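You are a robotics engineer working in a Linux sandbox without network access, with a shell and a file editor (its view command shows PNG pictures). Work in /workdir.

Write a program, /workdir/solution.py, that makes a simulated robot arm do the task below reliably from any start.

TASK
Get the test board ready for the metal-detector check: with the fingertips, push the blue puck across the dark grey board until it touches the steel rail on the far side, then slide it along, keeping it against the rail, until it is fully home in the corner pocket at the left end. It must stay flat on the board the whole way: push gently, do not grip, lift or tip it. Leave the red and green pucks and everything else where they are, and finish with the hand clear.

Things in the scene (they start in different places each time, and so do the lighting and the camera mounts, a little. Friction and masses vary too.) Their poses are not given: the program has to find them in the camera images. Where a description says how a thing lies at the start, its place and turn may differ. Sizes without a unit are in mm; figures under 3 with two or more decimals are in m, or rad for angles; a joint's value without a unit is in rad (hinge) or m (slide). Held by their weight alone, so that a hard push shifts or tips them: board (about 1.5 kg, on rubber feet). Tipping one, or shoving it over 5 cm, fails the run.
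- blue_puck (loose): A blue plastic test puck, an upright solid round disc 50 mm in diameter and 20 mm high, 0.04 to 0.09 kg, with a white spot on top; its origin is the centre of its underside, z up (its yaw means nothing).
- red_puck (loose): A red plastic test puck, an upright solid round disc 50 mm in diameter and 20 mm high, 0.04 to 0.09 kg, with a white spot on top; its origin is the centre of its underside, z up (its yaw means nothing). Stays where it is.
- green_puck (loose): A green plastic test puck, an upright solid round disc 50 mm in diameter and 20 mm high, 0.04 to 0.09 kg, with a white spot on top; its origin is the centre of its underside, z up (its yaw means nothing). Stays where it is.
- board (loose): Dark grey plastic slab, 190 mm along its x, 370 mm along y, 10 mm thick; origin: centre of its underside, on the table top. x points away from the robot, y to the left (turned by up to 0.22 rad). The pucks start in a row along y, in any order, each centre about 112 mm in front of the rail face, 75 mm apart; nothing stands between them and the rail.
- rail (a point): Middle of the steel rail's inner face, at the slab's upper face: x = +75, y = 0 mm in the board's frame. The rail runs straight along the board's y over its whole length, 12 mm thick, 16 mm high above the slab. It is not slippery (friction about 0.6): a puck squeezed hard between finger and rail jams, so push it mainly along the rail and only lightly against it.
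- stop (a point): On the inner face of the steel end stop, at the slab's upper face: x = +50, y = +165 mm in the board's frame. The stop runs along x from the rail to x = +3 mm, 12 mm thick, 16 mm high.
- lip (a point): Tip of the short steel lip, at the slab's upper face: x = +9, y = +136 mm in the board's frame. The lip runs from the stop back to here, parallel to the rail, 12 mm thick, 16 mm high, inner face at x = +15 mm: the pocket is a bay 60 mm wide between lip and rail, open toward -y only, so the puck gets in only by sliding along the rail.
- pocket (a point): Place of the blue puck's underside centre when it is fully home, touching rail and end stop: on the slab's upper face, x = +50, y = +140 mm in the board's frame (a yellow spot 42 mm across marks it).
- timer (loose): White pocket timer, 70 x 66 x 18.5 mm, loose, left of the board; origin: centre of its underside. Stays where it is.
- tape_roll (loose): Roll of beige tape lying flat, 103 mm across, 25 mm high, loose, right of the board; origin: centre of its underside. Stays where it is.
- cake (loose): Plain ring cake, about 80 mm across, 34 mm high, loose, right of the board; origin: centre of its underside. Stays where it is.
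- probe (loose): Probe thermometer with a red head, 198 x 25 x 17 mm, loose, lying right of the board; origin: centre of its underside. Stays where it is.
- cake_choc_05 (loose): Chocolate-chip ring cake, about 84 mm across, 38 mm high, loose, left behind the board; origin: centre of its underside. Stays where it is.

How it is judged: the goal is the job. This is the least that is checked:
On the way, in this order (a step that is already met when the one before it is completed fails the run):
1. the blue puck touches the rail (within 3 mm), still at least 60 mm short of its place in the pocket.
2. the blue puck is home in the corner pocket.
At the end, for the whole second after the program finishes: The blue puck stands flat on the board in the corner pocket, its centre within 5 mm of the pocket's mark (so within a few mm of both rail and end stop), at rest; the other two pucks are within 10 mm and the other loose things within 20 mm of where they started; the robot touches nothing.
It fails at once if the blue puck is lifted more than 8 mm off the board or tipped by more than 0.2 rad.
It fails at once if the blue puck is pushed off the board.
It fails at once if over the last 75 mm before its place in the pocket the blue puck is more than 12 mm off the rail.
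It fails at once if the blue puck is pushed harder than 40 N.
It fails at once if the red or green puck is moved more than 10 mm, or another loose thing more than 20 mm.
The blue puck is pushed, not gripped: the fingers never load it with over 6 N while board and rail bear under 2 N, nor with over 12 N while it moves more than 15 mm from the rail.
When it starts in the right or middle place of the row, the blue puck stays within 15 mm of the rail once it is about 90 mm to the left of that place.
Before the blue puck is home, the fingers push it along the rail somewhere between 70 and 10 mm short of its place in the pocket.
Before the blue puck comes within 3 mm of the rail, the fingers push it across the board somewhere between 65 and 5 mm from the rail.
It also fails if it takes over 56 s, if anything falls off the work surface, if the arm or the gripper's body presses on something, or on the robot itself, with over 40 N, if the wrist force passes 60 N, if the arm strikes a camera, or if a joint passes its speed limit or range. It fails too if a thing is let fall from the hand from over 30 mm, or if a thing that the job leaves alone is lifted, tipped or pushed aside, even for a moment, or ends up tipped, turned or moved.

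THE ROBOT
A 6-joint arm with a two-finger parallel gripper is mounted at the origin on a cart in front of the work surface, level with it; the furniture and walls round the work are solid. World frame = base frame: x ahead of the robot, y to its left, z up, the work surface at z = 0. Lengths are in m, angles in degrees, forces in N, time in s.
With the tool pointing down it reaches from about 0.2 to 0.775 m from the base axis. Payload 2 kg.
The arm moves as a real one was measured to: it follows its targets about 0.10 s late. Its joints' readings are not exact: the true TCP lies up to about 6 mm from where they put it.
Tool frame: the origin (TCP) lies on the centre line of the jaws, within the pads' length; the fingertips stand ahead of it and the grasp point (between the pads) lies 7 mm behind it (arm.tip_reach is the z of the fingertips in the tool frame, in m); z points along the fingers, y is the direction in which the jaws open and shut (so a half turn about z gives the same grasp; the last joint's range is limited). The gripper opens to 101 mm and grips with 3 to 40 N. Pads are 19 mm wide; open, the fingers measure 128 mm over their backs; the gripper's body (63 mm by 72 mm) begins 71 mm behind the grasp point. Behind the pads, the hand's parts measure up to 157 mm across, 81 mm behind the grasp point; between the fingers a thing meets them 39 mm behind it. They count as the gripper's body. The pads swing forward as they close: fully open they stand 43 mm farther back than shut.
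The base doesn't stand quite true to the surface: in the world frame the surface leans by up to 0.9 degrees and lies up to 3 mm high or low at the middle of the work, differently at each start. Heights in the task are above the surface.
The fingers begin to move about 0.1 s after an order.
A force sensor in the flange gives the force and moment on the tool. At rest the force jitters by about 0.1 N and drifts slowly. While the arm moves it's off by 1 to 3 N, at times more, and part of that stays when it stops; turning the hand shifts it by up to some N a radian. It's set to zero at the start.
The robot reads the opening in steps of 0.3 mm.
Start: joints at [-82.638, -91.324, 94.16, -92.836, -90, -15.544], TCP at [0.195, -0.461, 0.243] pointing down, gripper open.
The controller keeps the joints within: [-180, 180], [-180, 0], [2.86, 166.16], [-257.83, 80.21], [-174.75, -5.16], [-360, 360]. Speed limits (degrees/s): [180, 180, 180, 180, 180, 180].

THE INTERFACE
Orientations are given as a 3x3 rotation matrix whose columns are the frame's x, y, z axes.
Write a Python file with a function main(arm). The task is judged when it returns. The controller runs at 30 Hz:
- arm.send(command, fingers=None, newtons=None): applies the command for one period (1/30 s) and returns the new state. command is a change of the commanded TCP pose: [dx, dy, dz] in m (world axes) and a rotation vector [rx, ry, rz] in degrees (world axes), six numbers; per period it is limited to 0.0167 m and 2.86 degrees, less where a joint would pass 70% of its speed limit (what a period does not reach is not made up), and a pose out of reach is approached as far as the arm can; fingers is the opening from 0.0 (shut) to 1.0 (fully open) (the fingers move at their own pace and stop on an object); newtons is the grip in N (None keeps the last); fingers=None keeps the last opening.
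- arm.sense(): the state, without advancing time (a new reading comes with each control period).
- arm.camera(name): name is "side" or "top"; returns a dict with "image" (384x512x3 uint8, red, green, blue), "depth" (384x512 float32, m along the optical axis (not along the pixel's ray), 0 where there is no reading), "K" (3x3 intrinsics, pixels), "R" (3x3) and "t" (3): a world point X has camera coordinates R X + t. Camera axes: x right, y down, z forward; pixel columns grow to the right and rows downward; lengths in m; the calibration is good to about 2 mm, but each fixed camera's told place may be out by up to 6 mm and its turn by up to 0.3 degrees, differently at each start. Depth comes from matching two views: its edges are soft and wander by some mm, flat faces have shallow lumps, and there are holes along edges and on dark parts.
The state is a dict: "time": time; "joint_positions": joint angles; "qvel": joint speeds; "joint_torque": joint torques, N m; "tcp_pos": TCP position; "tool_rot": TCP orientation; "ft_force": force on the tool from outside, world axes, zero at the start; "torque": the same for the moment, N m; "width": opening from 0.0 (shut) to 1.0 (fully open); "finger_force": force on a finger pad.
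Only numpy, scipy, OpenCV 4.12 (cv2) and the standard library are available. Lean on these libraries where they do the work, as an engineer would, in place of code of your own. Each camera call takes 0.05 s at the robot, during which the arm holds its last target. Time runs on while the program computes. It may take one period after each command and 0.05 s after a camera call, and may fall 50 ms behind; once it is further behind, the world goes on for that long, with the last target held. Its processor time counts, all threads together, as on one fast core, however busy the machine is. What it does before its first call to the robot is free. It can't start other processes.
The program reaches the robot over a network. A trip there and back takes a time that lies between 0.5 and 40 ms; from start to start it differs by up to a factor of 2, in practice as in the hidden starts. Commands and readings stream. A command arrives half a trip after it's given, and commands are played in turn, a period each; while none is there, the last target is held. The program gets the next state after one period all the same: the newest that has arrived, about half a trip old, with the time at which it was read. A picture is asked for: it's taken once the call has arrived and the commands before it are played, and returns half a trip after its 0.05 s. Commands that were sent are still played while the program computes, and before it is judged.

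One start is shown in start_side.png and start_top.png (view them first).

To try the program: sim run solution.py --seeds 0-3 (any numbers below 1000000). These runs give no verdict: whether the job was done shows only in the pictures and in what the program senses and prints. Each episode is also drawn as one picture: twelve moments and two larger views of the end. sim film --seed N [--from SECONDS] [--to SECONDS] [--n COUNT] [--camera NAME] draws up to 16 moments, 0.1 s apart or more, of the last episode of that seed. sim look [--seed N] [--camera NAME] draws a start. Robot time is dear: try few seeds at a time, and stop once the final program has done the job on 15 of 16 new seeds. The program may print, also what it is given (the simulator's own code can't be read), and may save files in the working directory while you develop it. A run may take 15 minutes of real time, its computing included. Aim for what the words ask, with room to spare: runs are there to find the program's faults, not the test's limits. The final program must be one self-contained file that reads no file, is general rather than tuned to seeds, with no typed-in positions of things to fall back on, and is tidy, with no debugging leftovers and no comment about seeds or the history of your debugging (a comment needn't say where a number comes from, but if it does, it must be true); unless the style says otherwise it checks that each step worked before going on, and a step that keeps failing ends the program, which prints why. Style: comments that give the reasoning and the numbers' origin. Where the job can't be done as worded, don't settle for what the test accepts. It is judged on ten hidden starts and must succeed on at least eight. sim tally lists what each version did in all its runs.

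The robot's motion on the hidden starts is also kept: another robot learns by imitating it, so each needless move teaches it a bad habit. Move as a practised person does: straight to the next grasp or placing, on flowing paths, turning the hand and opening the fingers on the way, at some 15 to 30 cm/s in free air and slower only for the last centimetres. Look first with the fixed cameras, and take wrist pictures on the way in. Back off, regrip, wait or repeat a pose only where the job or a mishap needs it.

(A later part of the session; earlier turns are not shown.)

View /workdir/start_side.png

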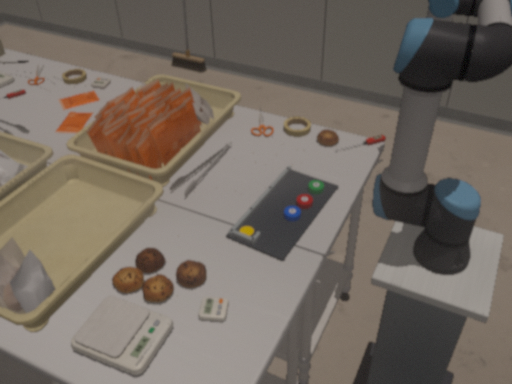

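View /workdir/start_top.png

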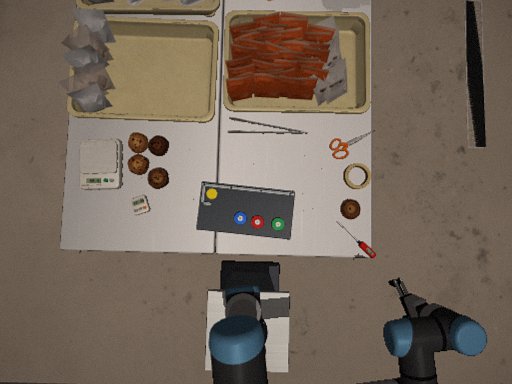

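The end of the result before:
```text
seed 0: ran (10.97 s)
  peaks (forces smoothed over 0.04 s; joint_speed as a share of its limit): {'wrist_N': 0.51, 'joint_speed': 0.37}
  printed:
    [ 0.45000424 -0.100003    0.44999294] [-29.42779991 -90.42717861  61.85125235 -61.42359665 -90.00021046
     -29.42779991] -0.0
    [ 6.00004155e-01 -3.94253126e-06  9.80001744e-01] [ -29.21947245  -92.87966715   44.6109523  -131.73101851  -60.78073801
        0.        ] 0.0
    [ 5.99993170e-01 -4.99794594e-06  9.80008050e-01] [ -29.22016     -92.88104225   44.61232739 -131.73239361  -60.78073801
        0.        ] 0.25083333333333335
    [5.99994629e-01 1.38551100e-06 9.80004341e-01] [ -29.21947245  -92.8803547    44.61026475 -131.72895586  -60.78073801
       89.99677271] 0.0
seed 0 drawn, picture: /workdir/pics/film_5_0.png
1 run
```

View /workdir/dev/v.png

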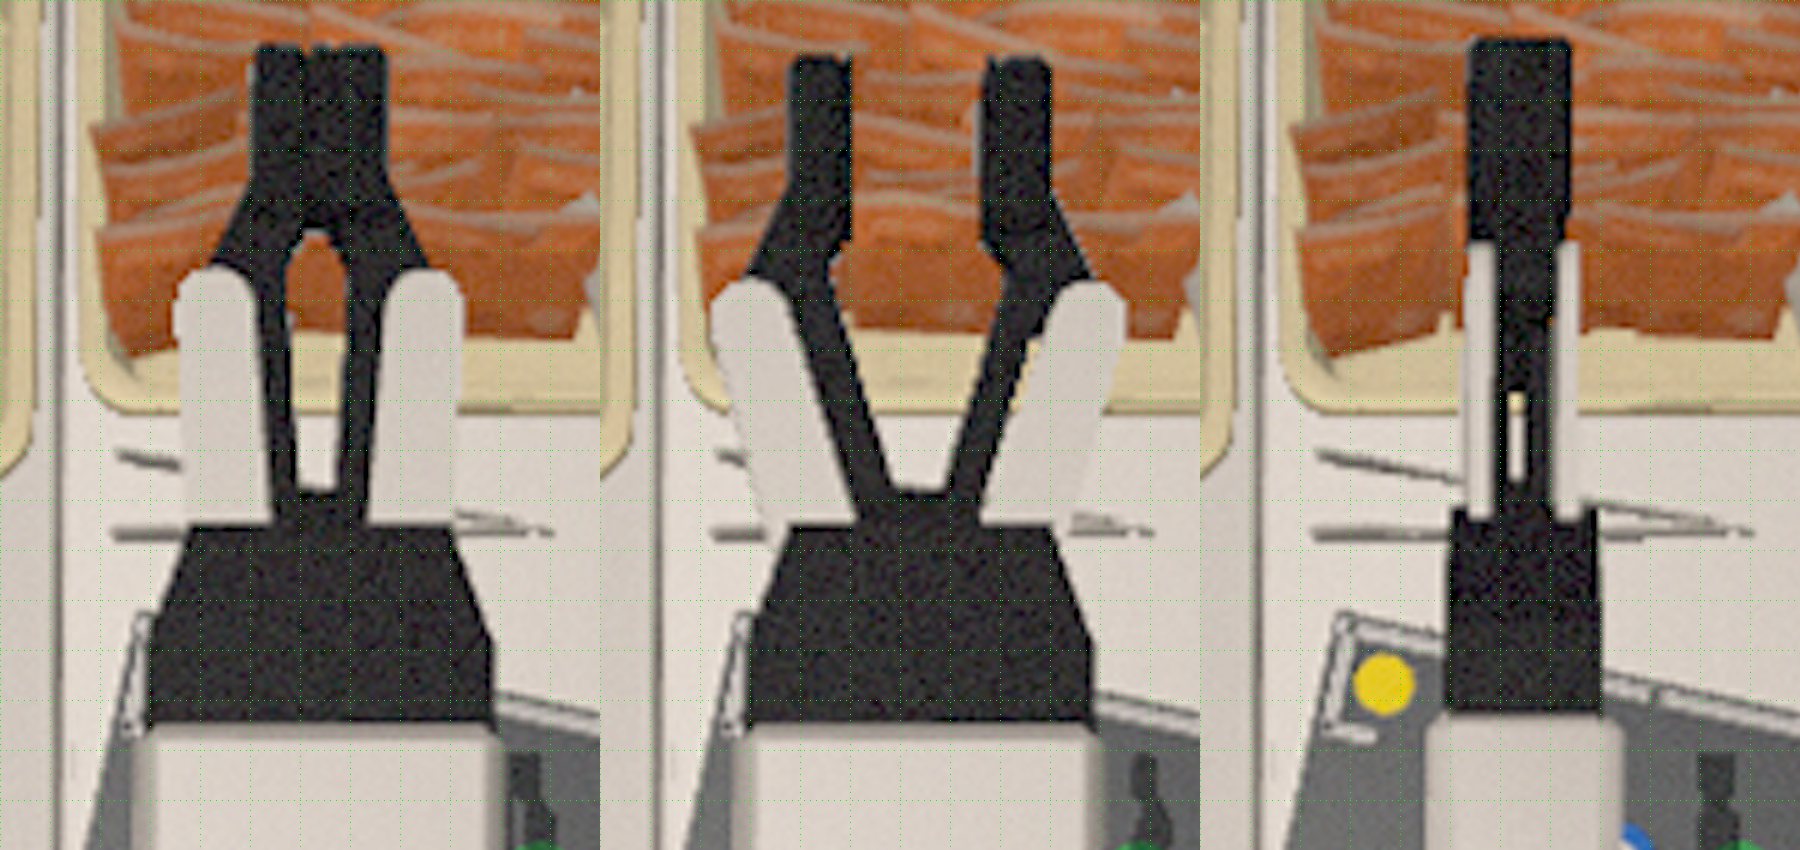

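```bash
cd /workdir; cat > dev/p_vision.py <<'E'
"""Push the blue puck across the test board to the rail, then along it into the pocket.

Plan: find the board and the pucks with the two fixed cameras; push the puck to the
rail in the cradle of the slightly open fingers; step round it; slide it home with
the back of the shut fingers.  Both pushes end by touch and are checked by sight.
Lengths are in m, forces in N, times in s.
"""
import cv2
import numpy as np
from scipy.interpolate import BSpline
from scipy.ndimage import map_coordinates
from scipy.optimize import least_squares
from scipy.spatial.transform import Rotation

cv2.setNumThreads(1)

# From the task.  The board frame used here has its origin on the slab's UPPER face.
HALF_X, HALF_Y, SLAB = 0.095, 0.185, 0.010
PUCK_R, PUCK_H = 0.025, 0.020
POCKET = np.array([0.050, 0.140])   # its x is also that of any puck touching the rail
MARK_R = 0.021


class Failure(Exception):
    """A step could not be done; the text says why."""


# ---------------------------------------------------------------- seeing

class Frame:
    """A rigid frame; rot and pos give its pose in the world."""

    def __init__(self, rot, pos):
        self.rot, self.pos = rot, np.asarray(pos, float)

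    def to_world(self, points):
        return np.asarray(points) @ self.rot.T + self.pos

    def to_local(self, points):
        return (np.asarray(points) - self.pos) @ self.rot

    def nudged(self, change):
        """Shifted by change[:3] and turned by the rotation vector change[3:]."""
        return Frame(Rotation.from_rotvec(change[3:]).as_matrix() @ self.rot, self.pos + change[:3])


class View:
    """A colour picture and the pose of the camera that took it."""

    def __init__(self, image, K, pose):
        self.image, self.K, self.pose = image, K, pose

    @classmethod
    def take(cls, arm, name, pose=None):
        shot = arm.camera(name)
        told = Frame(shot["R"].T, -shot["R"].T @ shot["t"])
        return cls(shot["image"].astype(np.float32), shot["K"], pose or told)

    def nudged(self, change):
        return View(self.image, self.K, self.pose.nudged(change))

    def pixels(self, frame, points):
        p = self.pose.to_local(frame.to_world(points)) @ self.K.T
        return p[..., :2] / p[..., 2:]

    def on_plane(self, frame, pixels, z):
        """Where the pixels' rays meet the plane at height z of the frame."""
        rays = np.insert(pixels, 2, 1.0, axis=-1) @ np.linalg.inv(self.K).T @ self.pose.rot.T @ frame.rot
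        eye = frame.to_local(self.pose.pos)
        return eye + rays * (z - eye[2]) / rays[..., 2:]

    def colours(self, frame, points):
        uv = self.pixels(frame, points).astype(np.float32)
        return cv2.remap(self.image, uv, None, cv2.INTER_LINEAR)


def grid(x_range, y_range, z, step):
    x, y = np.meshgrid(np.arange(*x_range, step), np.arange(*y_range, step), indexing="ij")
    return np.dstack([x, y, np.full_like(x, z)])


def purity(rgb, colour):
    """How far a colour's channels stand above the others, as a share of the brightest."""
    r, g, b = np.moveaxis(rgb, -1, 0)
    lead = {"red": r - np.maximum(g, b), "green": g - np.maximum(r, b),
            "blue": b - np.maximum(r, g), "yellow": np.minimum(r, g) - b}[colour]
    return lead / (rgb.max(axis=-1) + 20)   # the 20 keeps noise on dark parts from counting


def blobs(mask, step, radius):
    """Filled outlines of the mask's patches that have about the area of such a disc."""
    found = []
    for contour in cv2.findContours(mask.astype(np.uint8), cv2.RETR_EXTERNAL, cv2.CHAIN_APPROX_SIMPLE)[0]:
        hull = cv2.convexHull(contour)
        if 0.5 < cv2.contourArea(hull) * step ** 2 / (np.pi * radius ** 2) < 2.5:
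            found.append(cv2.fillConvexPoly(np.zeros(mask.shape, np.uint8), hull, 1))
    return found


def find_puck(view, board, colour):
    """Board coordinates of the white spot on a puck, or None if it is not seen.

    The spot is used because it is flat, at a known height and never behind the steel.
    """
    step = 0.0015
    points = grid((-HALF_X - 0.02, HALF_X + 0.02), (-HALF_Y - 0.02, HALF_Y + 0.02), PUCK_H, step)
    rgb = view.colours(board, points)
    discs = blobs(purity(rgb, colour) > 0.2, step, PUCK_R)
    if not discs:
        return None
    inside = cv2.erode(max(discs, key=np.sum), np.ones((5, 5), np.uint8)) > 0
    white = rgb.min(axis=-1)[inside]
    low, high = np.percentile(white, [30, 98])
    if high < 1.5 * low + 10:
        return None
    weights = np.clip((white - low) / (high - low) - 0.3, 0, 0.4)
    return np.average(points[inside], axis=0, weights=weights)


# The slab's three edges without steel on them: (a point, outward normal, half the length used).
EDGES = [(np.array([-HALF_X, 0, 0]), np.array([-1.0, 0, 0]), 0.170),
         (np.array([-0.010, -HALF_Y, 0]), np.array([0, -1.0, 0]), 0.070),
         (np.array([-0.050, HALF_Y, 0]), np.array([0, 1.0, 0]), 0.032)]


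def edge_profiles(view, board, offsets):
    """For each edge, the points and brightness along short lines that cross its outline."""
    eye = board.to_local(view.pose.pos)
    for centre, normal, half in EDGES:
        z = -SLAB if (eye - centre) @ normal > 0 else 0.0   # a dark side face that shows ends at the table
        along = np.arange(-half, half, 0.008)[:, None, None] * np.cross([0, 0, 1], normal)
        points = centre + [0, 0, z] + along + offsets[:, None] * normal
        yield centre, normal, z, points, view.colours(board, points).mean(axis=-1)


def rough_board(top):
    """Board frame from the yellow mark and the turn at which the slab's edges show best."""
    level = Frame(np.eye(3), [0, 0, SLAB])
    step = 0.002
    points = grid((0.2, 0.85), (-0.45, 0.55), 0.0, step)   # what the arm can reach in front of it
    best, best_contrast = None, 0.2
    for mark in blobs(purity(top.colours(level, points), "yellow") > 0.45, step, MARK_R):
        centre = level.to_world(points[mark > 0].mean(axis=0))
        for yaw in np.arange(-0.3, 0.3, 0.015):
            rot = Rotation.from_euler("z", yaw).as_matrix()
            board = Frame(rot, centre - rot @ np.append(POCKET, 0))
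            pairs = np.vstack([e[-1] for e in edge_profiles(top, board, np.array([-0.005, 0.005]))])
            contrast = np.mean((pairs[:, 1] - pairs[:, 0]) / (pairs.sum(axis=1) + 1))
            if contrast > best_contrast:
                best, best_contrast = board, contrast
    if best is None:
        raise Failure("the board with its yellow mark is not in the top picture")
    return best


def edge_pixels(view, board):
    """For each edge, the pixels at which the brightness is half way from slab to table."""
    found = []
    for centre, normal, z, points, grey in edge_profiles(view, board, np.arange(-0.014, 0.0141, 0.0005)):
        hits = []
        for line, values in zip(points, grey):
            dark, light = values[:8].mean(), values[-8:].mean()
            if light > 1.4 * dark:
                middle = (dark + light) / 2
                i = np.flatnonzero(values < middle)[-1]
                if i + 1 < len(values):
                    share = (middle - values[i]) / (values[i + 1] - values[i])
                    hits.append(line[i] + share * (line[i + 1] - line[i]))
        if hits:
            found.append((centre, normal, z, view.pixels(board, np.array(hits))))
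    return found


def survey(arm):
    """Return the board frame, the pucks' places on it and the side camera's corrected pose.

    Board, pucks and both camera poses are fitted together, each held to its stated
    tolerance.  That averages the two cameras' errors, and lets later side pictures be
    read in the board's frame to a millimetre or two.  Depth is too rough to add anything.
    """
    views = [View.take(arm, "top"), View.take(arm, "side")]
    rough = rough_board(views[0])
    mark = views[0].pixels(rough, np.append(POCKET, 0))
    colours = ["blue", "red", "green"]
    spots, edges = [], []
    for k, view in enumerate(views):
        seen = {c: find_puck(view, rough, c) for c in colours}
        seen = {c: p for c, p in seen.items() if p is not None}
        if "blue" not in seen:
            raise Failure("the blue puck is not seen on the board by both cameras")
        spots += [(k, colours.index(c), view.pixels(rough, p)) for c, p in seen.items()]
        if k == 0:
            blue = seen["blue"]
        # The cameras may disagree by a centimetre; the puck shows by how much.
        edges.append(edge_pixels(view, Frame(rough.rot, rough.to_world(seen["blue"] - blue))))

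    # Unknowns: changes of the board's and the cameras' poses, how far blur and shadow move
    # an outline in each picture, and the pucks' places.  Spreads are about half the stated limits.
    camera_spread = [0.003] * 3 + [np.radians(0.12)] * 3
    spread = np.array([1, 1, 0.002, np.radians(0.45), np.radians(0.45), 1]
                      + camera_spread * 2 + [0.001] * 2 + [1] * 6)

    def unpack(v):
        cameras = [views[0].nudged(v[6:12]), views[1].nudged(v[12:18])]
        return rough.nudged(v[:6]), cameras, v[18:20], v[20:].reshape(3, 2)

    def misfit(v):
        board, cameras, bias, pucks = unpack(v)
        out = [v / spread, (cameras[0].on_plane(board, mark, 0.0)[:2] - POCKET) / 0.0007]
        for k, i, pixel in spots:
            out.append((cameras[k].on_plane(board, pixel, PUCK_H)[:2] - pucks[i]) / 0.0007)
        for k, camera in enumerate(cameras):
            for centre, normal, z, pixels in edges[k]:
                out.append(((camera.on_plane(board, pixels, z) - centre) @ normal - bias[k]) / 0.002)
        return np.concatenate(out)

    start = np.concatenate([np.zeros(20), np.tile(blue[:2], 3)])
    start = least_squares(misfit, start, x_scale=0.003, max_nfev=4).x
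    fit = least_squares(misfit, start, x_scale=0.003, loss="soft_l1", f_scale=2.0, ftol=1e-3, max_nfev=8)
    board, cameras, _, pucks = unpack(fit.x)
    survey.dbg = (fit, edges, spots)  # DEV
    return board, pucks[0], cameras[1].pose
E
cat > dev/t.py <<'E'
import sys,pickle,time,glob;sys.path.insert(0,'dev')
from p_vision import *
np.set_printoptions(precision=1,suppress=True,linewidth=200)
class A:
    def __init__(s,d,j):s.d=d;s.j=j
    def camera(s,n):return s.d[n][s.j]
for f in sorted(glob.glob('dev/g*.pkl')):
  d=pickle.load(open(f,'rb'))
  for j in range(2):
    t=time.process_time();b,p,c=survey(A(d,j));t=time.process_time()-t
    fit,edges,spots=survey.dbg;v=fit.x
    print(f,'%.2fs'%t,b.pos*1e3,Rotation.from_matrix(b.rot).as_rotvec(degrees=True).round(2).tolist(),'d',v[:3]*1e3,'bias',v[18:20]*1e3,'pucks',v[20:]*1e3,'cost %.1f'%fit.cost)
    print('    cams',v[6:9]*1e3,v[12:15]*1e3,'spots',fit.fun[26:40]*.7)
    i=28+2*len(spots);o=[]
    for e in edges:
        for x in e: r=fit.fun[i:i+len(x[3])]*2;i+=len(r);o.append('%d:%.1f/%.1f'%(len(r),r.mean(),r.std()))
    print('    ',o)
E
python dev/t.py
```

```text
dev/g0.pkl 0.24s [ 589.7 -113.7    9.8] [0.17, -0.11, 2.1] d [ 1.1 -0.2 -0.2] bias [ 0.5 -0.9] pucks [ -38.1 -131.   -33.9  -60.9  -43.    18.2] cost 10.7
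    cams [ 0.2 -0.2  1.4] [-0.2  0.2 -1. ] spots [ 0.3 -0.4  0.   0.8 -0.   0.3 -0.3 -0.1 -0.1 -0.8  0.  -0.3  0.3  0.1]
     ['43:0.0/0.8', '18:0.2/0.5', '8:-0.1/0.8', '43:0.0/0.4', '18:-0.4/1.0', '8:0.1/0.4']
dev/g0.pkl 0.24s [ 589.7 -113.6    9.8] [0.16, -0.13, 2.09] d [ 1.1 -0.2 -0.2] bias [ 0.5 -0.9] pucks [ -38.  -131.1  -33.9  -60.9  -43.    18.1] cost 10.6
    cams [ 0.2 -0.2  1.4] [-0.2  0.2 -1. ] spots [ 0.3 -0.4  0.1  0.9 -0.   0.2 -0.3 -0.1 -0.1 -0.9  0.  -0.2  0.3  0.1]
     ['43:0.0/0.8', '18:0.2/0.6', '8:-0.1/0.7', '43:0.0/0.4', '18:-0.4/0.9', '8:0.1/0.4']
dev/g1.pkl 0.24s [588.9 -79.7   9.1] [0.52, -0.09, -12.19] d [-3.  -0.5 -0.9] bias [ 0.3 -1.7] pucks [ -36.1  -50.6  -32.3   24.3  -31.7 -137.3] cost 11.5
    cams [-1.8 -0.  -0.6] [1.8 0.  3. ] spots [ 0.6  0.1 -0.   0.1 -0.2  0.1 -0.4  0.5  0.  -0.1  0.2 -0.1  0.4 -0.5]
     ['43:-0.0/0.5', '18:0.2/0.5', '8:-0.3/0.5', '43:0.1/0.5', '18:-0.5/0.7', '8:-0.3/0.2']
dev/g1.pkl 0.24s [588.9 -79.6   9.1] [0.5, -0.09, -12.19] d [-2.8 -0.5 -0.9] bias [ 0.2 -1.8] pucks [ -36.   -50.6  -32.2   24.2  -31.6 -137.2] cost 11.1
    cams [-1.8  0.  -0.7] [ 1.8 -0.   3. ] spots [ 0.4  0.2 -0.   0.1 -0.2  0.1 -0.3  0.5  0.  -0.1  0.2 -0.1  0.3 -0.5]
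     ['43:-0.0/0.6', '18:0.3/0.5', '8:-0.3/0.5', '43:0.1/0.5', '18:-0.4/0.7', '8:-0.3/0.1']
dev/g2.pkl 0.25s [552.5  14.8  10.4] [0.98, -0.23, -10.07] d [-0.1  0.4  0.4] bias [ 0.7 -1.2] pucks [ -40.7  -53.1  -38.6 -128.1  -35.7   22.8] cost 16.9
    cams [ 0.7  0.6 -2.9] [-0.7 -0.6  1.9] spots [ 0.2  0.7 -0.4  0.5 -0.5  0.5 -0.2  0.4  0.4 -0.5  0.5 -0.5  0.2 -0.4]
     ['42:-0.2/0.6', '18:0.8/0.9', '8:-0.5/0.4', '43:0.2/0.6', '18:-0.7/0.5', '8:-0.1/0.2']
dev/g2.pkl 0.24s [552.5  14.8  10.4] [1.0, -0.22, -10.07] d [-0.2  0.5  0.4] bias [ 0.7 -1.2] pucks [ -40.6  -53.1  -38.5 -128.2  -35.7   22.9] cost 17.3
    cams [ 0.7  0.6 -2.8] [-0.7 -0.6  1.8] spots [ 0.2  0.7 -0.4  0.5 -0.6  0.6 -0.1  0.5  0.4 -0.5  0.6 -0.6  0.1 -0.5]
     ['42:-0.2/0.6', '18:0.8/0.8', '8:-0.5/0.3', '43:0.2/0.6', '18:-0.7/0.4', '8:-0.0/0.2']
dev/g3.pkl 0.23s [602.9 117.3   9.9] [0.36, 0.42, 11.31] d [-0.2 -2.7 -0.1] bias [-0.2 -1.8] pucks [ -38.9   18.4  -38.7 -127.9  -35.5  -61.3] cost 11.8
    cams [-0.1 -2.1  2.2] [ 0.1  2.1 -1.9] spots [ 0.4 -0.4 -0.1  0.3 -0.1  0.9 -0.1  0.4  0.1 -0.3  0.1 -0.9  0.1 -0.4]
     ['43:0.0/0.8', '18:0.2/0.4', '8:-0.6/0.5', '43:0.1/0.3', '18:-0.5/0.3', '8:0.2/0.4']
dev/g3.pkl 0.25s [602.9 117.4   9.9] [0.36, 0.45, 11.31] d [-0.2 -2.6 -0.1] bias [-0.2 -1.8] pucks [ -38.9   18.4  -38.8 -128.   -35.5  -61.3] cost 12.6
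    cams [-0.1 -2.1  2.2] [ 0.1  2.1 -2. ] spots [ 0.4 -0.4 -0.1  0.2 -0.2  0.9 -0.   0.4  0.1 -0.2  0.2 -0.9  0.  -0.4]
     ['43:0.0/0.9', '18:0.2/0.4', '8:-0.6/0.5', '43:0.1/0.3', '18:-0.5/0.4', '8:0.2/0.4']
```

```bash
cd /workdir; cat > dev/p_motion.py <<'E'


# ---------------------------------------------------------------- moving

PERIOD = 1 / 30
ACCEL = 0.5
AIR_SPEED, PUSH_SPEED, TOUCH_SPEED = 0.28, 0.12, 0.012
TOUCH_FORCE = 3.0
BUMP_FORCE = 10.0


class Hand:
    """Moves the fingertips, pointing down, along paths given in the board's frame."""

    def __init__(self, arm, board):
        self.arm, self.board = arm, board
        self.state = arm.sense()
        self.target = self.tips()
        x_axis = self.state["tool_rot"][:, 0] @ board.rot
        self.yaw = np.arctan2(x_axis[1], x_axis[0])
        self.speed = 0.0
        self.forces = [self.state["ft_force"] @ board.rot]

    def tips(self):
        """Where the joints' readings put the point between the fingertips."""
        return self.board.to_local(self.state["tcp_pos"] + self.arm.tip_reach * self.state["tool_rot"][:, 2])

    def step(self, target, yaw, fingers=None):
        shift = self.board.rot @ (target - self.target)
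        self.state = self.arm.send([*shift, 0, 0, np.degrees(yaw - self.yaw)], fingers=fingers)
        self.target, self.yaw = target, yaw
        self.forces.append(self.state["ft_force"] @ self.board.rot)
        LOG.append([self.state["time"], *self.target, *self.tips(), *self.forces[-1], self.state["width"]])  # DEV

    def force_change(self):
        return self.forces[-1] - np.median(self.forces[-14:-4] or self.forces, axis=0)

    def glide(self, corners, top_speed, end_speed=0.0, yaw=None, fingers=None):
        """Follow a smooth curve that cuts the corners and ends on the last one."""
        corners = np.vstack([self.target, corners])
        degree = min(2, len(corners) - 1)
        knots = np.pad(np.linspace(0, 1, len(corners) - degree + 1), degree, mode="edge")
        path = BSpline(knots, corners, degree)(np.linspace(0, 1, 200))
        steps = np.linalg.norm(np.diff(path, axis=0), axis=1)
        s = np.append(0, np.cumsum(steps))
        bend = np.linalg.norm(np.gradient(np.gradient(path, s, axis=0), s, axis=0), axis=1)
        limit = np.minimum(top_speed, np.sqrt(ACCEL / (bend + 1e-6)))
        limit[0], limit[-1] = self.speed, end_speed
        speed = np.sqrt(np.min(limit ** 2 + 2 * ACCEL * np.abs(s[:, None] - s), axis=1))
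        times = np.append(0, np.cumsum(2 * steps / (speed[1:] + speed[:-1])))
        yaw0, turn = self.yaw, 0.0 if yaw is None else yaw - self.yaw
        for u in np.linspace(0, 1, int(np.ceil(times[-1] / PERIOD)) + 1)[1:]:
            point = np.array([np.interp(u * times[-1], times, axis) for axis in path.T])
            w = min(1.0, u / 0.8)
            self.step(point, yaw0 + turn * w * w * (3 - 2 * w), fingers)
            if np.linalg.norm(self.force_change()) > BUMP_FORCE:
                print("bump", self.state["time"])
        self.speed = end_speed

    def touch(self, direction, reach):
        direction = np.asarray(direction, float)
        for _ in range(int(reach / (TOUCH_SPEED * PERIOD))):
            self.step(self.target + direction * TOUCH_SPEED * PERIOD, self.yaw)
            if -self.force_change() @ direction > TOUCH_FORCE:
                self.speed = 0.0
                return self.tips()
        raise Failure("no touch")


# ---------------------------------------------------------------- the job

PAD_HALF, BACK_HALF = 0.0095, 0.0135
CRADLE = 0.020
LEAN = np.radians(10)
DOUBT = 0.012
LOG = []  # DEV


def main(arm):
    board, puck, side = survey(arm)
    hand = Hand(arm, board)
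    print("puck", puck, "board", board.pos, hand.yaw)
    try:
        land = np.array([puck[0] - PUCK_R - PAD_HALF - 0.013, puck[1], 0])
        hand.glide([land + [0, 0, 0.15], land + [0, 0, 0.05], land + [0, 0, 0.022]], AIR_SPEED, TOUCH_SPEED, yaw=0.0, fingers=CRADLE / 0.101)
        floor = hand.touch([0, 0, -1], 0.034)[2]
        z = floor + 0.007
        behind = PAD_HALF + np.sqrt(PUCK_R ** 2 - (CRADLE / 2) ** 2)
        hand.glide([[land[0], land[1], z], [land[0] + 0.02, land[1], z], [POCKET[0] - behind - DOUBT, land[1], z]], PUSH_SPEED, TOUCH_SPEED)
        at = hand.touch([1, 0, 0], 2 * DOUBT)
        print("floor", floor, "rail err", at[0] + behind - POCKET[0])
        c = np.array([at[0] + behind, at[1], z])
        n = np.array([np.sin(LEAN), np.cos(LEAN), 0])
        back = (PUCK_R + BACK_HALF) * n
        hand.glide([c + [-0.042, 0, 0], c + [-0.042, -0.052, 0], c - back + [0, -0.012, 0]], 0.15, yaw=-LEAN, fingers=0.0)
        seen = find_puck(View.take(arm, "side", side), board, "blue")
        print("at rail", seen)
        end = c - back + [0, POCKET[1] - seen[1], 0]
        hand.glide([end - [0, DOUBT, 0]], PUSH_SPEED, TOUCH_SPEED)
        at = hand.touch([0, 1, 0], 2 * DOUBT)
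        print("stop err", at[1] - end[1], "y hand err", c[1] - seen[1])
        hand.glide([at + [0, -0.015, 0], at + [0, -0.015, 0.03], at + [-0.02, -0.04, 0.10]], AIR_SPEED)
        print("home", find_puck(View.take(arm, "side", side), board, "blue"))
    finally:
        np.save("/workdir/dev/log_%d.npy" % (board.pos[1] * 1e3), np.array(LOG))  # DEV
E
cat dev/p_vision.py dev/p_motion.py > dev/run.py; sim run dev/run.py --seeds 0-2
cat > dev/plot.py <<'E'
import numpy as np,cv2,glob,sys
rows=[]
for f in sorted(glob.glob('dev/log_*.npy')):
    L=np.load(f);im=np.full((380,1800,3),255,'u1');X=L[:,0]*1800/max(14,L[-1,0])
    for n in range(-14,15,2): cv2.line(im,(0,190-n*13),(1800,190-n*13),(225,)*3 if n else (0,0,0))
    for k,c in enumerate([(0,0,255),(0,160,0),(255,0,0)]): cv2.polylines(im,[np.c_[X,190-L[:,7+k]*13].astype('i4')],False,c)
    v=np.linalg.norm(np.gradient(L[:,4:7],L[:,0],axis=0),axis=1);cv2.polylines(im,[np.c_[X,378-v*400].astype('i4')],False,(120,)*3)
    cv2.putText(im,f,(5,15),0,.5,0);rows.append(im)
cv2.imwrite('dev/v.png',np.vstack(rows[:5]))
E
python dev/plot.py
```

View /workdir/dev/v.png

```text
seed 0: ran (13.22 s, 0.23 s of it while the program computed)
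  peaks (forces smoothed over 0.04 s; joint_speed as a share of its limit): {'wrist_N': 29.45, 'joint_speed': 0.2}
  printed:
    puck [-0.03607299 -0.05055376] board [ 0.58891153 -0.07970501  0.0090346 ] -0.9580836497244639
    bump 4.7833
    bump 4.8167
    bump 4.85
    bump 4.8833
    floor 0.005125130337227899 rail err -0.0002788426176334874
    bump 6.9833
    bump 7.0167
    at rail [ 0.05104421 -0.05283188  0.02      ]
    stop err -0.002166287144247492 y hand err 0.0022771675919730713
    home [0.05047247 0.13983933 0.02      ]
seed 1: ran (14.46 s, 0.57 s of it while the program computed)
  peaks (forces smoothed over 0.04 s; joint_speed as a share of its limit): {'wrist_N': 25.67, 'joint_speed': 0.23}
  printed:
    puck [-0.03892037  0.01838621] board [0.60290878 0.11732987 0.00991533] -1.3683533041226856
    bump 6.1583
    bump 6.1917
    bump 6.225
    bump 6.2583
    floor 0.0014856581067748727 rail err 0.003593732176731333
    bump 8.6917
    bump 8.725
    bump 8.7583
    bump 8.7917
    bump 8.825
    at rail [0.05215492 0.02156313 0.02      ]
    stop err -0.000919869031816109 y hand err -0.0031834051233208503
    home [0.05028258 0.13954485 0.02      ]
seed 2: ran (13.33 s, 0.24 s of it while the program computed)
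  peaks (forces smoothed over 0.04 s; joint_speed as a share of its limit): {'wrist_N': 34.89, 'joint_speed': 0.22}
  printed:
    puck [-0.04062198 -0.05306714] board [0.55246435 0.01481958 0.01036654] -0.9952108197054026
    bump 5.2833
    bump 5.3167
    bump 5.35
    bump 5.3833
    bump 5.55
    bump 5.5833
    bump 5.6167
    bump 5.65
    bump 5.6833
    floor 0.0011909528403586049 rail err -0.005716892245108907
    bump 7.05
    bump 7.0833
    bump 7.1167
    at rail [ 0.05043434 -0.0519266   0.02      ]
    stop err -0.0020744127130257334 y hand err -0.0011324720450999956
    home [0.05045454 0.13978428 0.02      ]
seed 0 drawn, picture: /workdir/pics/film_8_0.png
seed 1 drawn, picture: /workdir/pics/film_8_1.png
seed 2 drawn, picture: /workdir/pics/film_8_2.png
3 run
```

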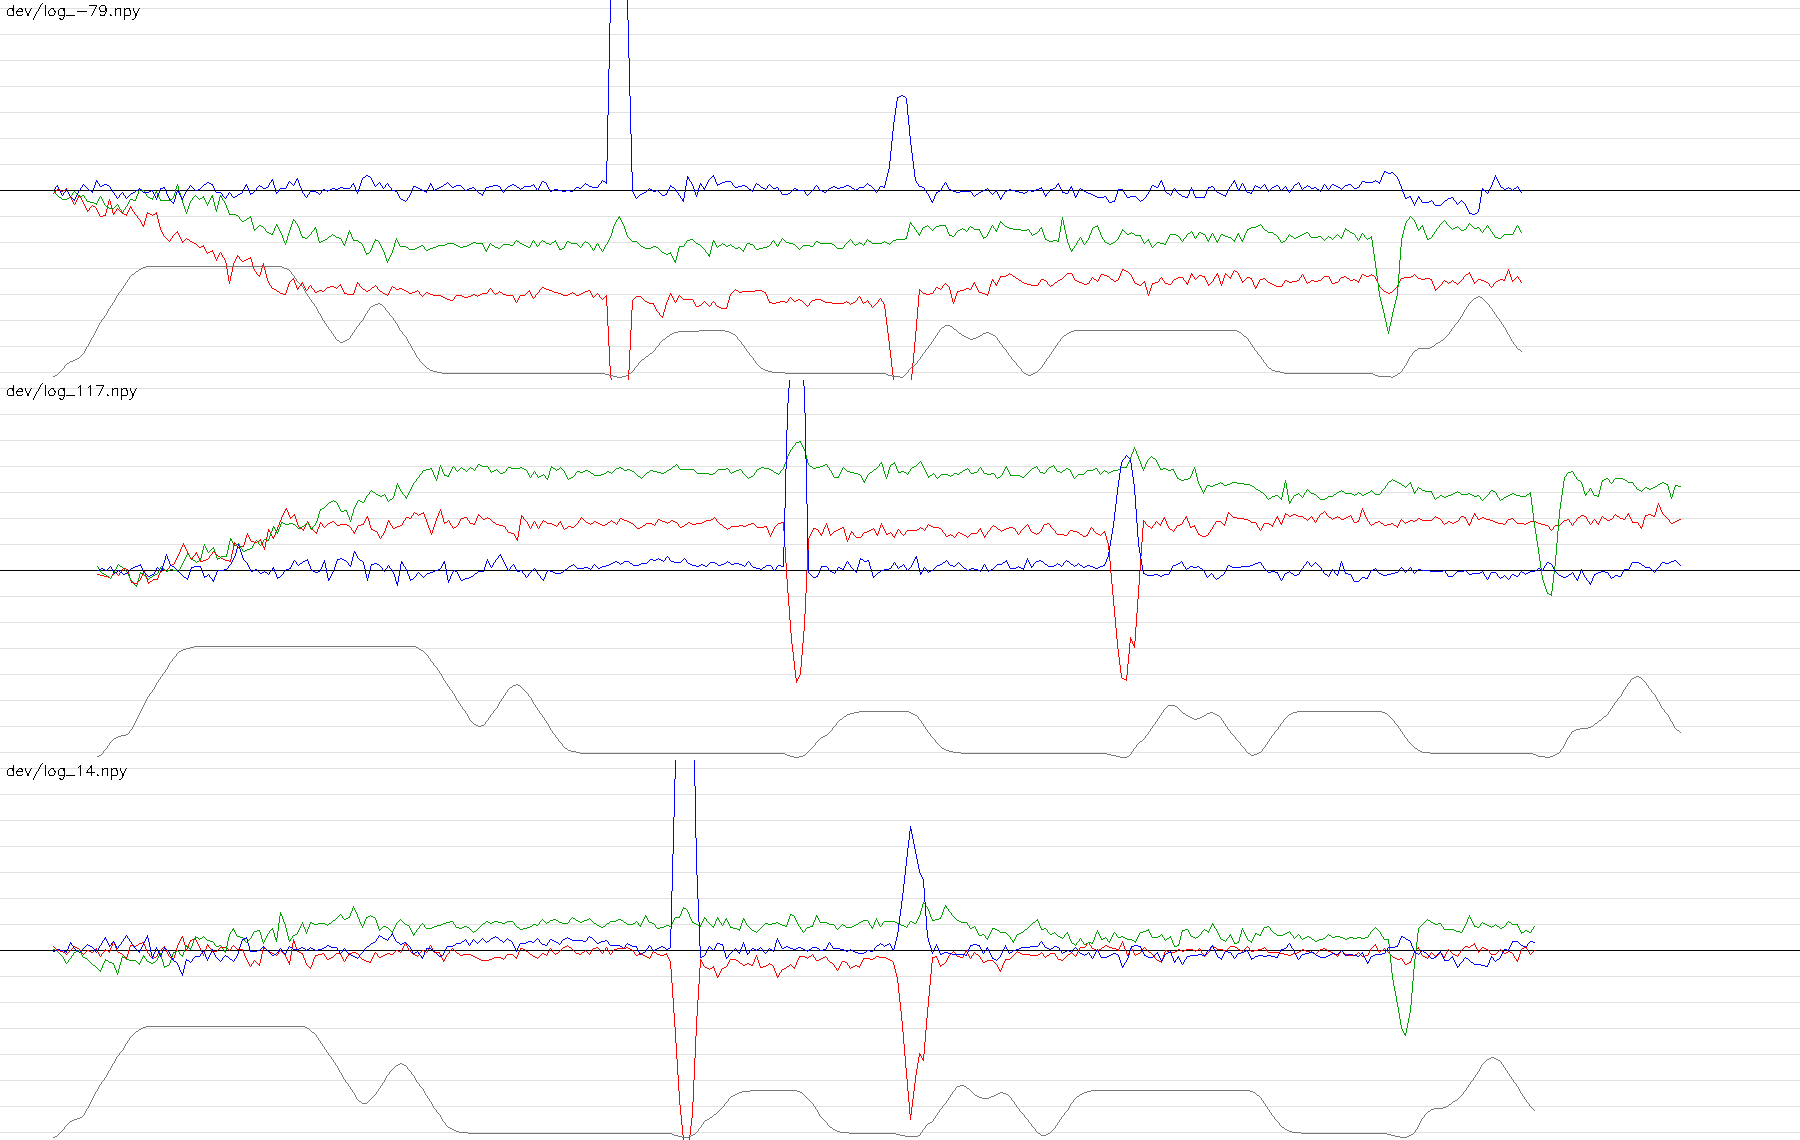

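```bash
cd /workdir; python - <<'E'
import numpy as np
np.set_printoptions(precision=2,suppress=True,linewidth=200)
L=np.load('dev/log_-79.npy');L[:,1:7]*=1e3
for a,b in((4.6,5.0),(6.75,7.25),(10.55,11.0)): print(L[(L[:,0]>a)&(L[:,0]<b)]);print()
E
sim film --seed 2 --from 4.5 --to 13 --n 16 --camera side
```

View /workdir/pics/film_8_2.png

```text
[[  4.62 -83.57 -50.55   5.2  -83.58 -50.55   6.59  -8.27  -4.68   0.16   0.2 ]
 [  4.65 -83.57 -50.55   4.8  -83.58 -50.55   6.19  -7.94  -4.12   0.2    0.2 ]
 [  4.68 -83.57 -50.55   4.4  -83.57 -50.55   5.79  -8.44  -4.72   0.76   0.2 ]
 [  4.72 -83.57 -50.55   4.   -83.57 -50.54   5.39  -8.08  -4.18   0.49   0.2 ]
 [  4.75 -83.57 -50.55   3.6  -83.52 -50.56   5.13 -14.26  -3.65  16.02   0.2 ]
 [  4.78 -83.57 -50.55   3.87 -83.48 -50.57   5.01 -18.69  -2.69  23.82   0.2 ]
 [  4.82 -83.53 -50.55   4.67 -83.44 -50.58   4.94 -21.73  -2.04  30.32   0.2 ]
 [  4.85 -83.34 -50.55   5.99 -83.43 -50.59   4.96 -20.81  -2.62  27.74   0.2 ]
 [  4.88 -82.77 -50.55   7.74 -83.48 -50.57   5.1  -16.67  -3.59  16.34   0.2 ]
 [  4.92 -81.75 -50.55   9.32 -83.52 -50.56   5.41  -8.5   -3.96  -0.1    0.2 ]
 [  4.95 -80.32 -50.55  10.55 -83.31 -50.52   6.11  -8.17  -3.96  -0.68   0.2 ]
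 [  4.98 -78.39 -50.55  11.46 -82.78 -50.51   7.26  -8.21  -4.27  -0.37   0.2 ]]

[[  6.78  17.19 -50.55  12.13  15.78 -50.55  12.13  -9.07  -4.09   0.22   0.2 ]
 [  6.82  17.59 -50.55  12.13  16.19 -50.55  12.13  -8.7   -4.1   -0.19   0.2 ]
 [  6.85  17.99 -50.55  12.13  16.58 -50.54  12.13  -8.38  -4.11   0.25   0.2 ]
 [  6.88  18.39 -50.55  12.13  16.98 -50.55  12.13  -8.83  -3.94   0.17   0.2 ]
 [  6.92  18.79 -50.55  12.13  17.31 -50.55  12.11 -11.97  -4.19   1.78   0.2 ]
 [  6.95  18.5  -50.56  12.13  17.46 -50.55  12.04 -15.35  -3.92   4.94   0.2 ]
 [  6.98  17.68 -50.62  12.13  17.58 -50.56  12.02 -18.3   -3.84   7.15   0.2 ]
 [  7.02  16.34 -50.91  12.13  17.63 -50.57  12.02 -18.41  -3.81   7.24   0.2 ]
 [  7.05  14.61 -51.71  12.13  17.49 -50.66  12.05 -14.94  -3.74   7.02   0.19]
 [  7.08  12.96 -53.09  12.13  16.92 -50.66  12.05 -15.39  -2.49   3.76   0.16]
 [  7.12  11.46 -55.11  12.13  15.87 -50.94  11.98 -11.25  -3.04   0.74   0.12]
 [  7.15  10.16 -57.87  12.13  14.87 -51.69  12.02  -7.66  -3.46   0.28   0.07]
 [  7.18   9.13 -61.33  12.13  13.63 -52.93  12.09  -7.98  -2.86   0.18   0.03]
 [  7.22   8.38 -65.42  12.13  12.26 -54.73  12.11  -8.02  -2.74  -0.27   0.  ]]

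[[ 10.57  43.04 101.96  12.13  43.05 100.53  12.15  -7.1   -3.85   0.2   -0.  ]
 [ 10.6   43.04 102.36  12.13  43.06 100.93  12.15  -6.53  -3.37   0.66  -0.  ]
 [ 10.63  43.04 102.76  12.13  43.06 101.33  12.15  -6.65  -3.81   0.56  -0.  ]
 [ 10.67  43.04 103.16  12.13  43.06 101.73  12.15  -6.5   -3.56   0.57  -0.  ]
 [ 10.7   43.04 103.56  12.13  43.06 102.05  12.15  -6.7   -5.75   0.71  -0.  ]
 [ 10.73  43.04 103.96  12.13  43.07 102.2   12.15  -7.39  -8.04   0.5   -0.  ]
 [ 10.77  43.04 103.66  12.13  43.07 102.32  12.16  -7.83  -9.65   1.45  -0.  ]
 [ 10.8   43.04 102.85  12.14  43.09 102.42  12.17  -7.96 -11.03   1.26  -0.  ]
 [ 10.83  43.04 101.46  12.22  43.1  102.52  12.18  -7.8   -9.61   1.31  -0.  ]
 [ 10.87  43.04  99.53  12.44  43.11 102.34  12.18  -7.42  -7.97   0.96  -0.  ]
 [ 10.9   43.05  97.09  12.94  43.1  102.02  12.2   -6.82  -3.89   0.22  -0.  ]
 [ 10.93  43.05  94.36  13.94  43.05 101.32  12.26  -6.74  -2.59  -0.68  -0.  ]
 [ 10.97  43.06  92.08  15.32  42.99  99.87  12.48  -6.75  -2.06  -0.48  -0.  ]]

picture: /workdir/pics/part_0_2.png
```

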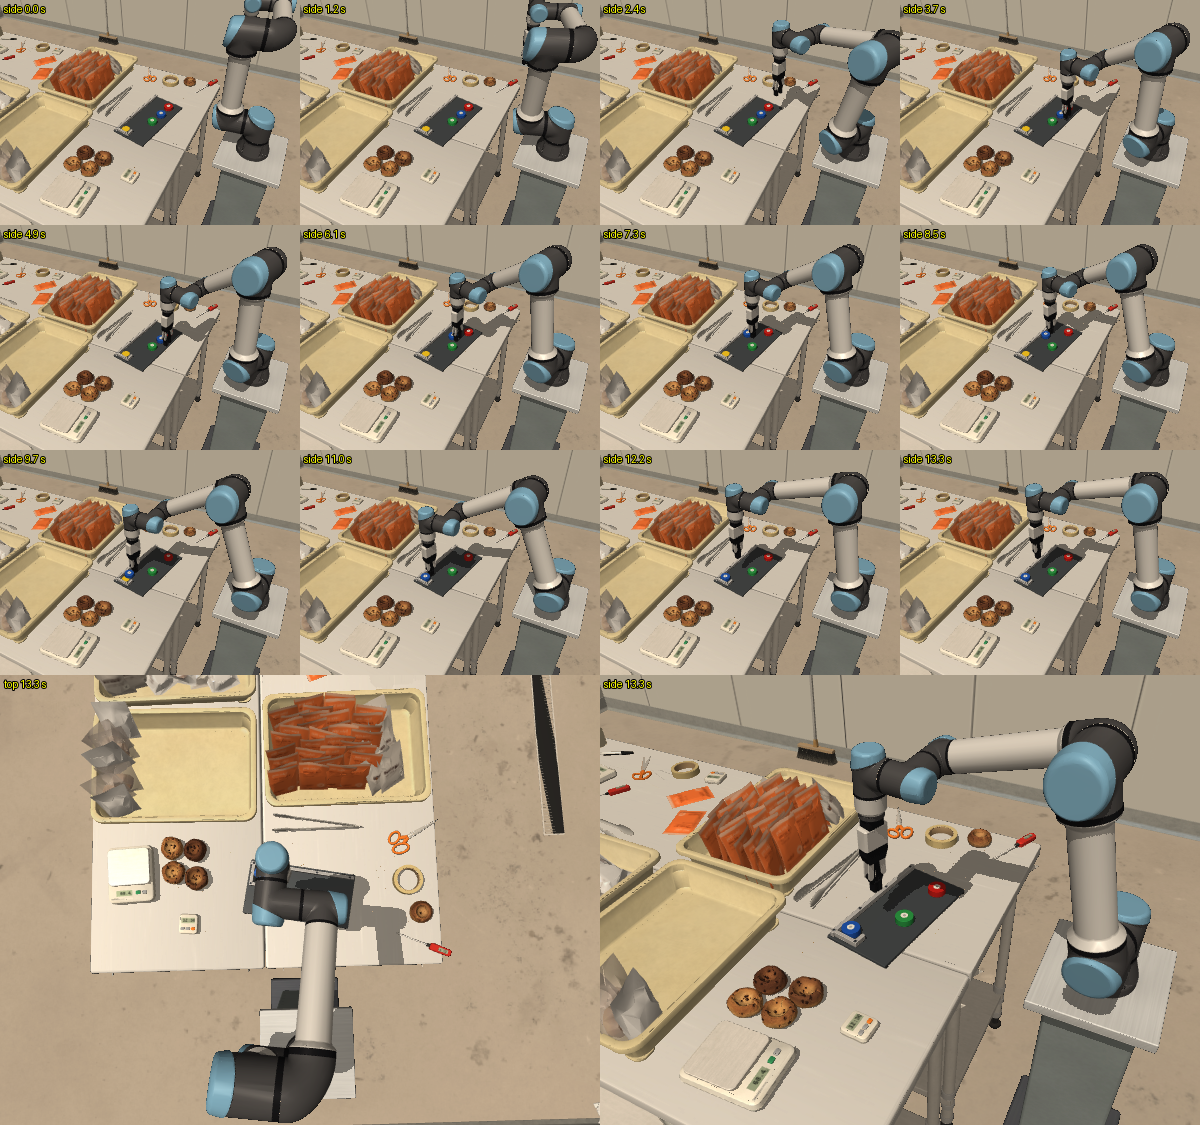

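```bash
cd /workdir; rm dev/log_*; cat dev/p_vision.py dev/p_motion.py > dev/run.py; cat >> dev/run.py <<'E'
import pickle
TOUCH_SPEED=0.007; TOUCH_FORCE=2
class Rec:
    def __init__(s,arm): s.arm=arm; s.d={}
    def camera(s,n): c=s.arm.camera(n); s.d[n]=[c]; return c
def main(arm):
    r=Rec(arm); board, puck, side = survey(r)
    pickle.dump(r.d,open('/workdir/dev/g_%d.pkl'%(board.pos[1]*1e4),'wb'))
    hand = Hand(arm, board)
    a=np.array([.02,-.13,0]); b=np.array([.04,.08,0])
    hand.glide([a+[0,0,.15],a+[0,0,.05],a+[0,0,.011]],.35,TOUCH_SPEED,yaw=0.,fingers=.2)
    f1=hand.touch([0,0,-1],.03)[2]
    hand.glide([a+[0,0,.03],b+[0,0,.03],b+[0,0,.011]],.3,TOUCH_SPEED,yaw=-LEAN,fingers=0.)
    f2=hand.touch([0,0,-1],.03)[2]
    hand.glide([b+[0,0,.02]],.3)
    w=lambda p,f:board.to_world(p+[0,0,f])[2]-SLAB
    print('RES fit %.1f %.1f   world %.1f %.1f'%(f1*1e3,f2*1e3,w(a,f1)*1e3,w(b,f2)*1e3),(board.pos*1e3).round(1),Rotation.from_matrix(board.rot).as_rotvec(degrees=True).round(2),(puck*1e3).round())
E
sim run dev/run.py --seeds 10-19 | grep -E "RES|rror|Fail|bump|peaks"
```

```text
  peaks (forces smoothed over 0.04 s; joint_speed as a share of its limit): {'wrist_N': 12.97, 'joint_speed': 0.22}
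    bump 4.1167
    bump 4.15
    bump 4.1833
    bump 6.35
    bump 6.3833
    RES fit 4.6 6.1   world 2.9 5.2 [597.2 -89.2   8.9] [ 0.23  0.13 -8.85] [-38. -51.]
  peaks (forces smoothed over 0.04 s; joint_speed as a share of its limit): {'wrist_N': 12.01, 'joint_speed': 0.25}
    bump 5.0667
    bump 5.1
    bump 8.1333
    bump 8.1667
    RES fit -0.5 0.2   world -0.2 1.5 [526.2  87.   10.7] [  0.21  -0.34 -11.77] [ -32. -132.]
  peaks (forces smoothed over 0.04 s; joint_speed as a share of its limit): {'wrist_N': 17.05, 'joint_speed': 0.27}
    bump 4.45
    bump 4.4833
    bump 4.5167
    bump 6.9167
    bump 6.95
    RES fit 2.6 4.4   world 2.8 4.0 [458.3  71.6   9.8] [-0.17 -0.07 -8.05] [-39.  16.]
  peaks (forces smoothed over 0.04 s; joint_speed as a share of its limit): {'wrist_N': 16.49, 'joint_speed': 0.27}
    bump 4.5417
    bump 4.575
    bump 4.6083
    bump 6.975
    bump 7.0083
    bump 7.0417
    RES fit 3.0 4.5   world 2.4 5.2 [483.9 142.6  10.4] [ 0.42  0.2  -5.97] [-43.  25.]
  peaks (forces smoothed over 0.04 s; joint_speed as a share of its limit): {'wrist_N': 9.99, 'joint_speed': 0.23}
    bump 6.625
    RES fit 5.0 4.8   world 5.1 4.9 [584.7 -19.8  10.1] [0.   0.08 9.31] [-38. -55.]
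  peaks (forces smoothed over 0.04 s; joint_speed as a share of its limit): {'wrist_N': 13.44, 'joint_speed': 0.24}
    bump 4.775
    bump 4.8083
    bump 4.8417
    bump 7.4083
    RES fit 1.0 3.2   world -1.1 3.5 [564.1  11.4   9.3] [  0.63  -0.09 -11.4 ] [-37. -50.]
  peaks (forces smoothed over 0.04 s; joint_speed as a share of its limit): {'wrist_N': 10.35, 'joint_speed': 0.23}
    bump 4.25
    bump 4.2833
    bump 6.3833
    RES fit 6.1 6.5   world 6.6 7.1 [598.4  13.3  10.6] [ 0.    0.05 -3.7 ] [-35.  14.]
  peaks (forces smoothed over 0.04 s; joint_speed as a share of its limit): {'wrist_N': 14.47, 'joint_speed': 0.24}
    bump 4.2
    bump 4.2333
    bump 6.8
    bump 6.8333
    bump 6.8667
    RES fit 2.5 3.3   world 1.0 4.9 [501.  -89.1  10.4] [ 0.85 -0.07 -3.28] [ -42. -125.]
  peaks (forces smoothed over 0.04 s; joint_speed as a share of its limit): {'wrist_N': 18.53, 'joint_speed': 0.26}
    bump 4.0833
    bump 4.1167
    bump 4.15
    bump 6.2167
    bump 6.25
    bump 6.2833
    RES fit 4.7 6.5   world 2.9 6.5 [477.9  75.6   9.2] [  0.47  -0.13 -10.41] [ -31. -126.]
  peaks (forces smoothed over 0.04 s; joint_speed as a share of its limit): {'wrist_N': 14.21, 'joint_speed': 0.26}
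    bump 4.15
    bump 4.1833
    bump 4.2167
    bump 6.75
    bump 6.7833
    bump 6.8167
    RES fit 1.9 3.3   world 0.0 3.8 [465.6 -58.    9.5] [  0.63  -0.16 -10.94] [-40.  22.]
```

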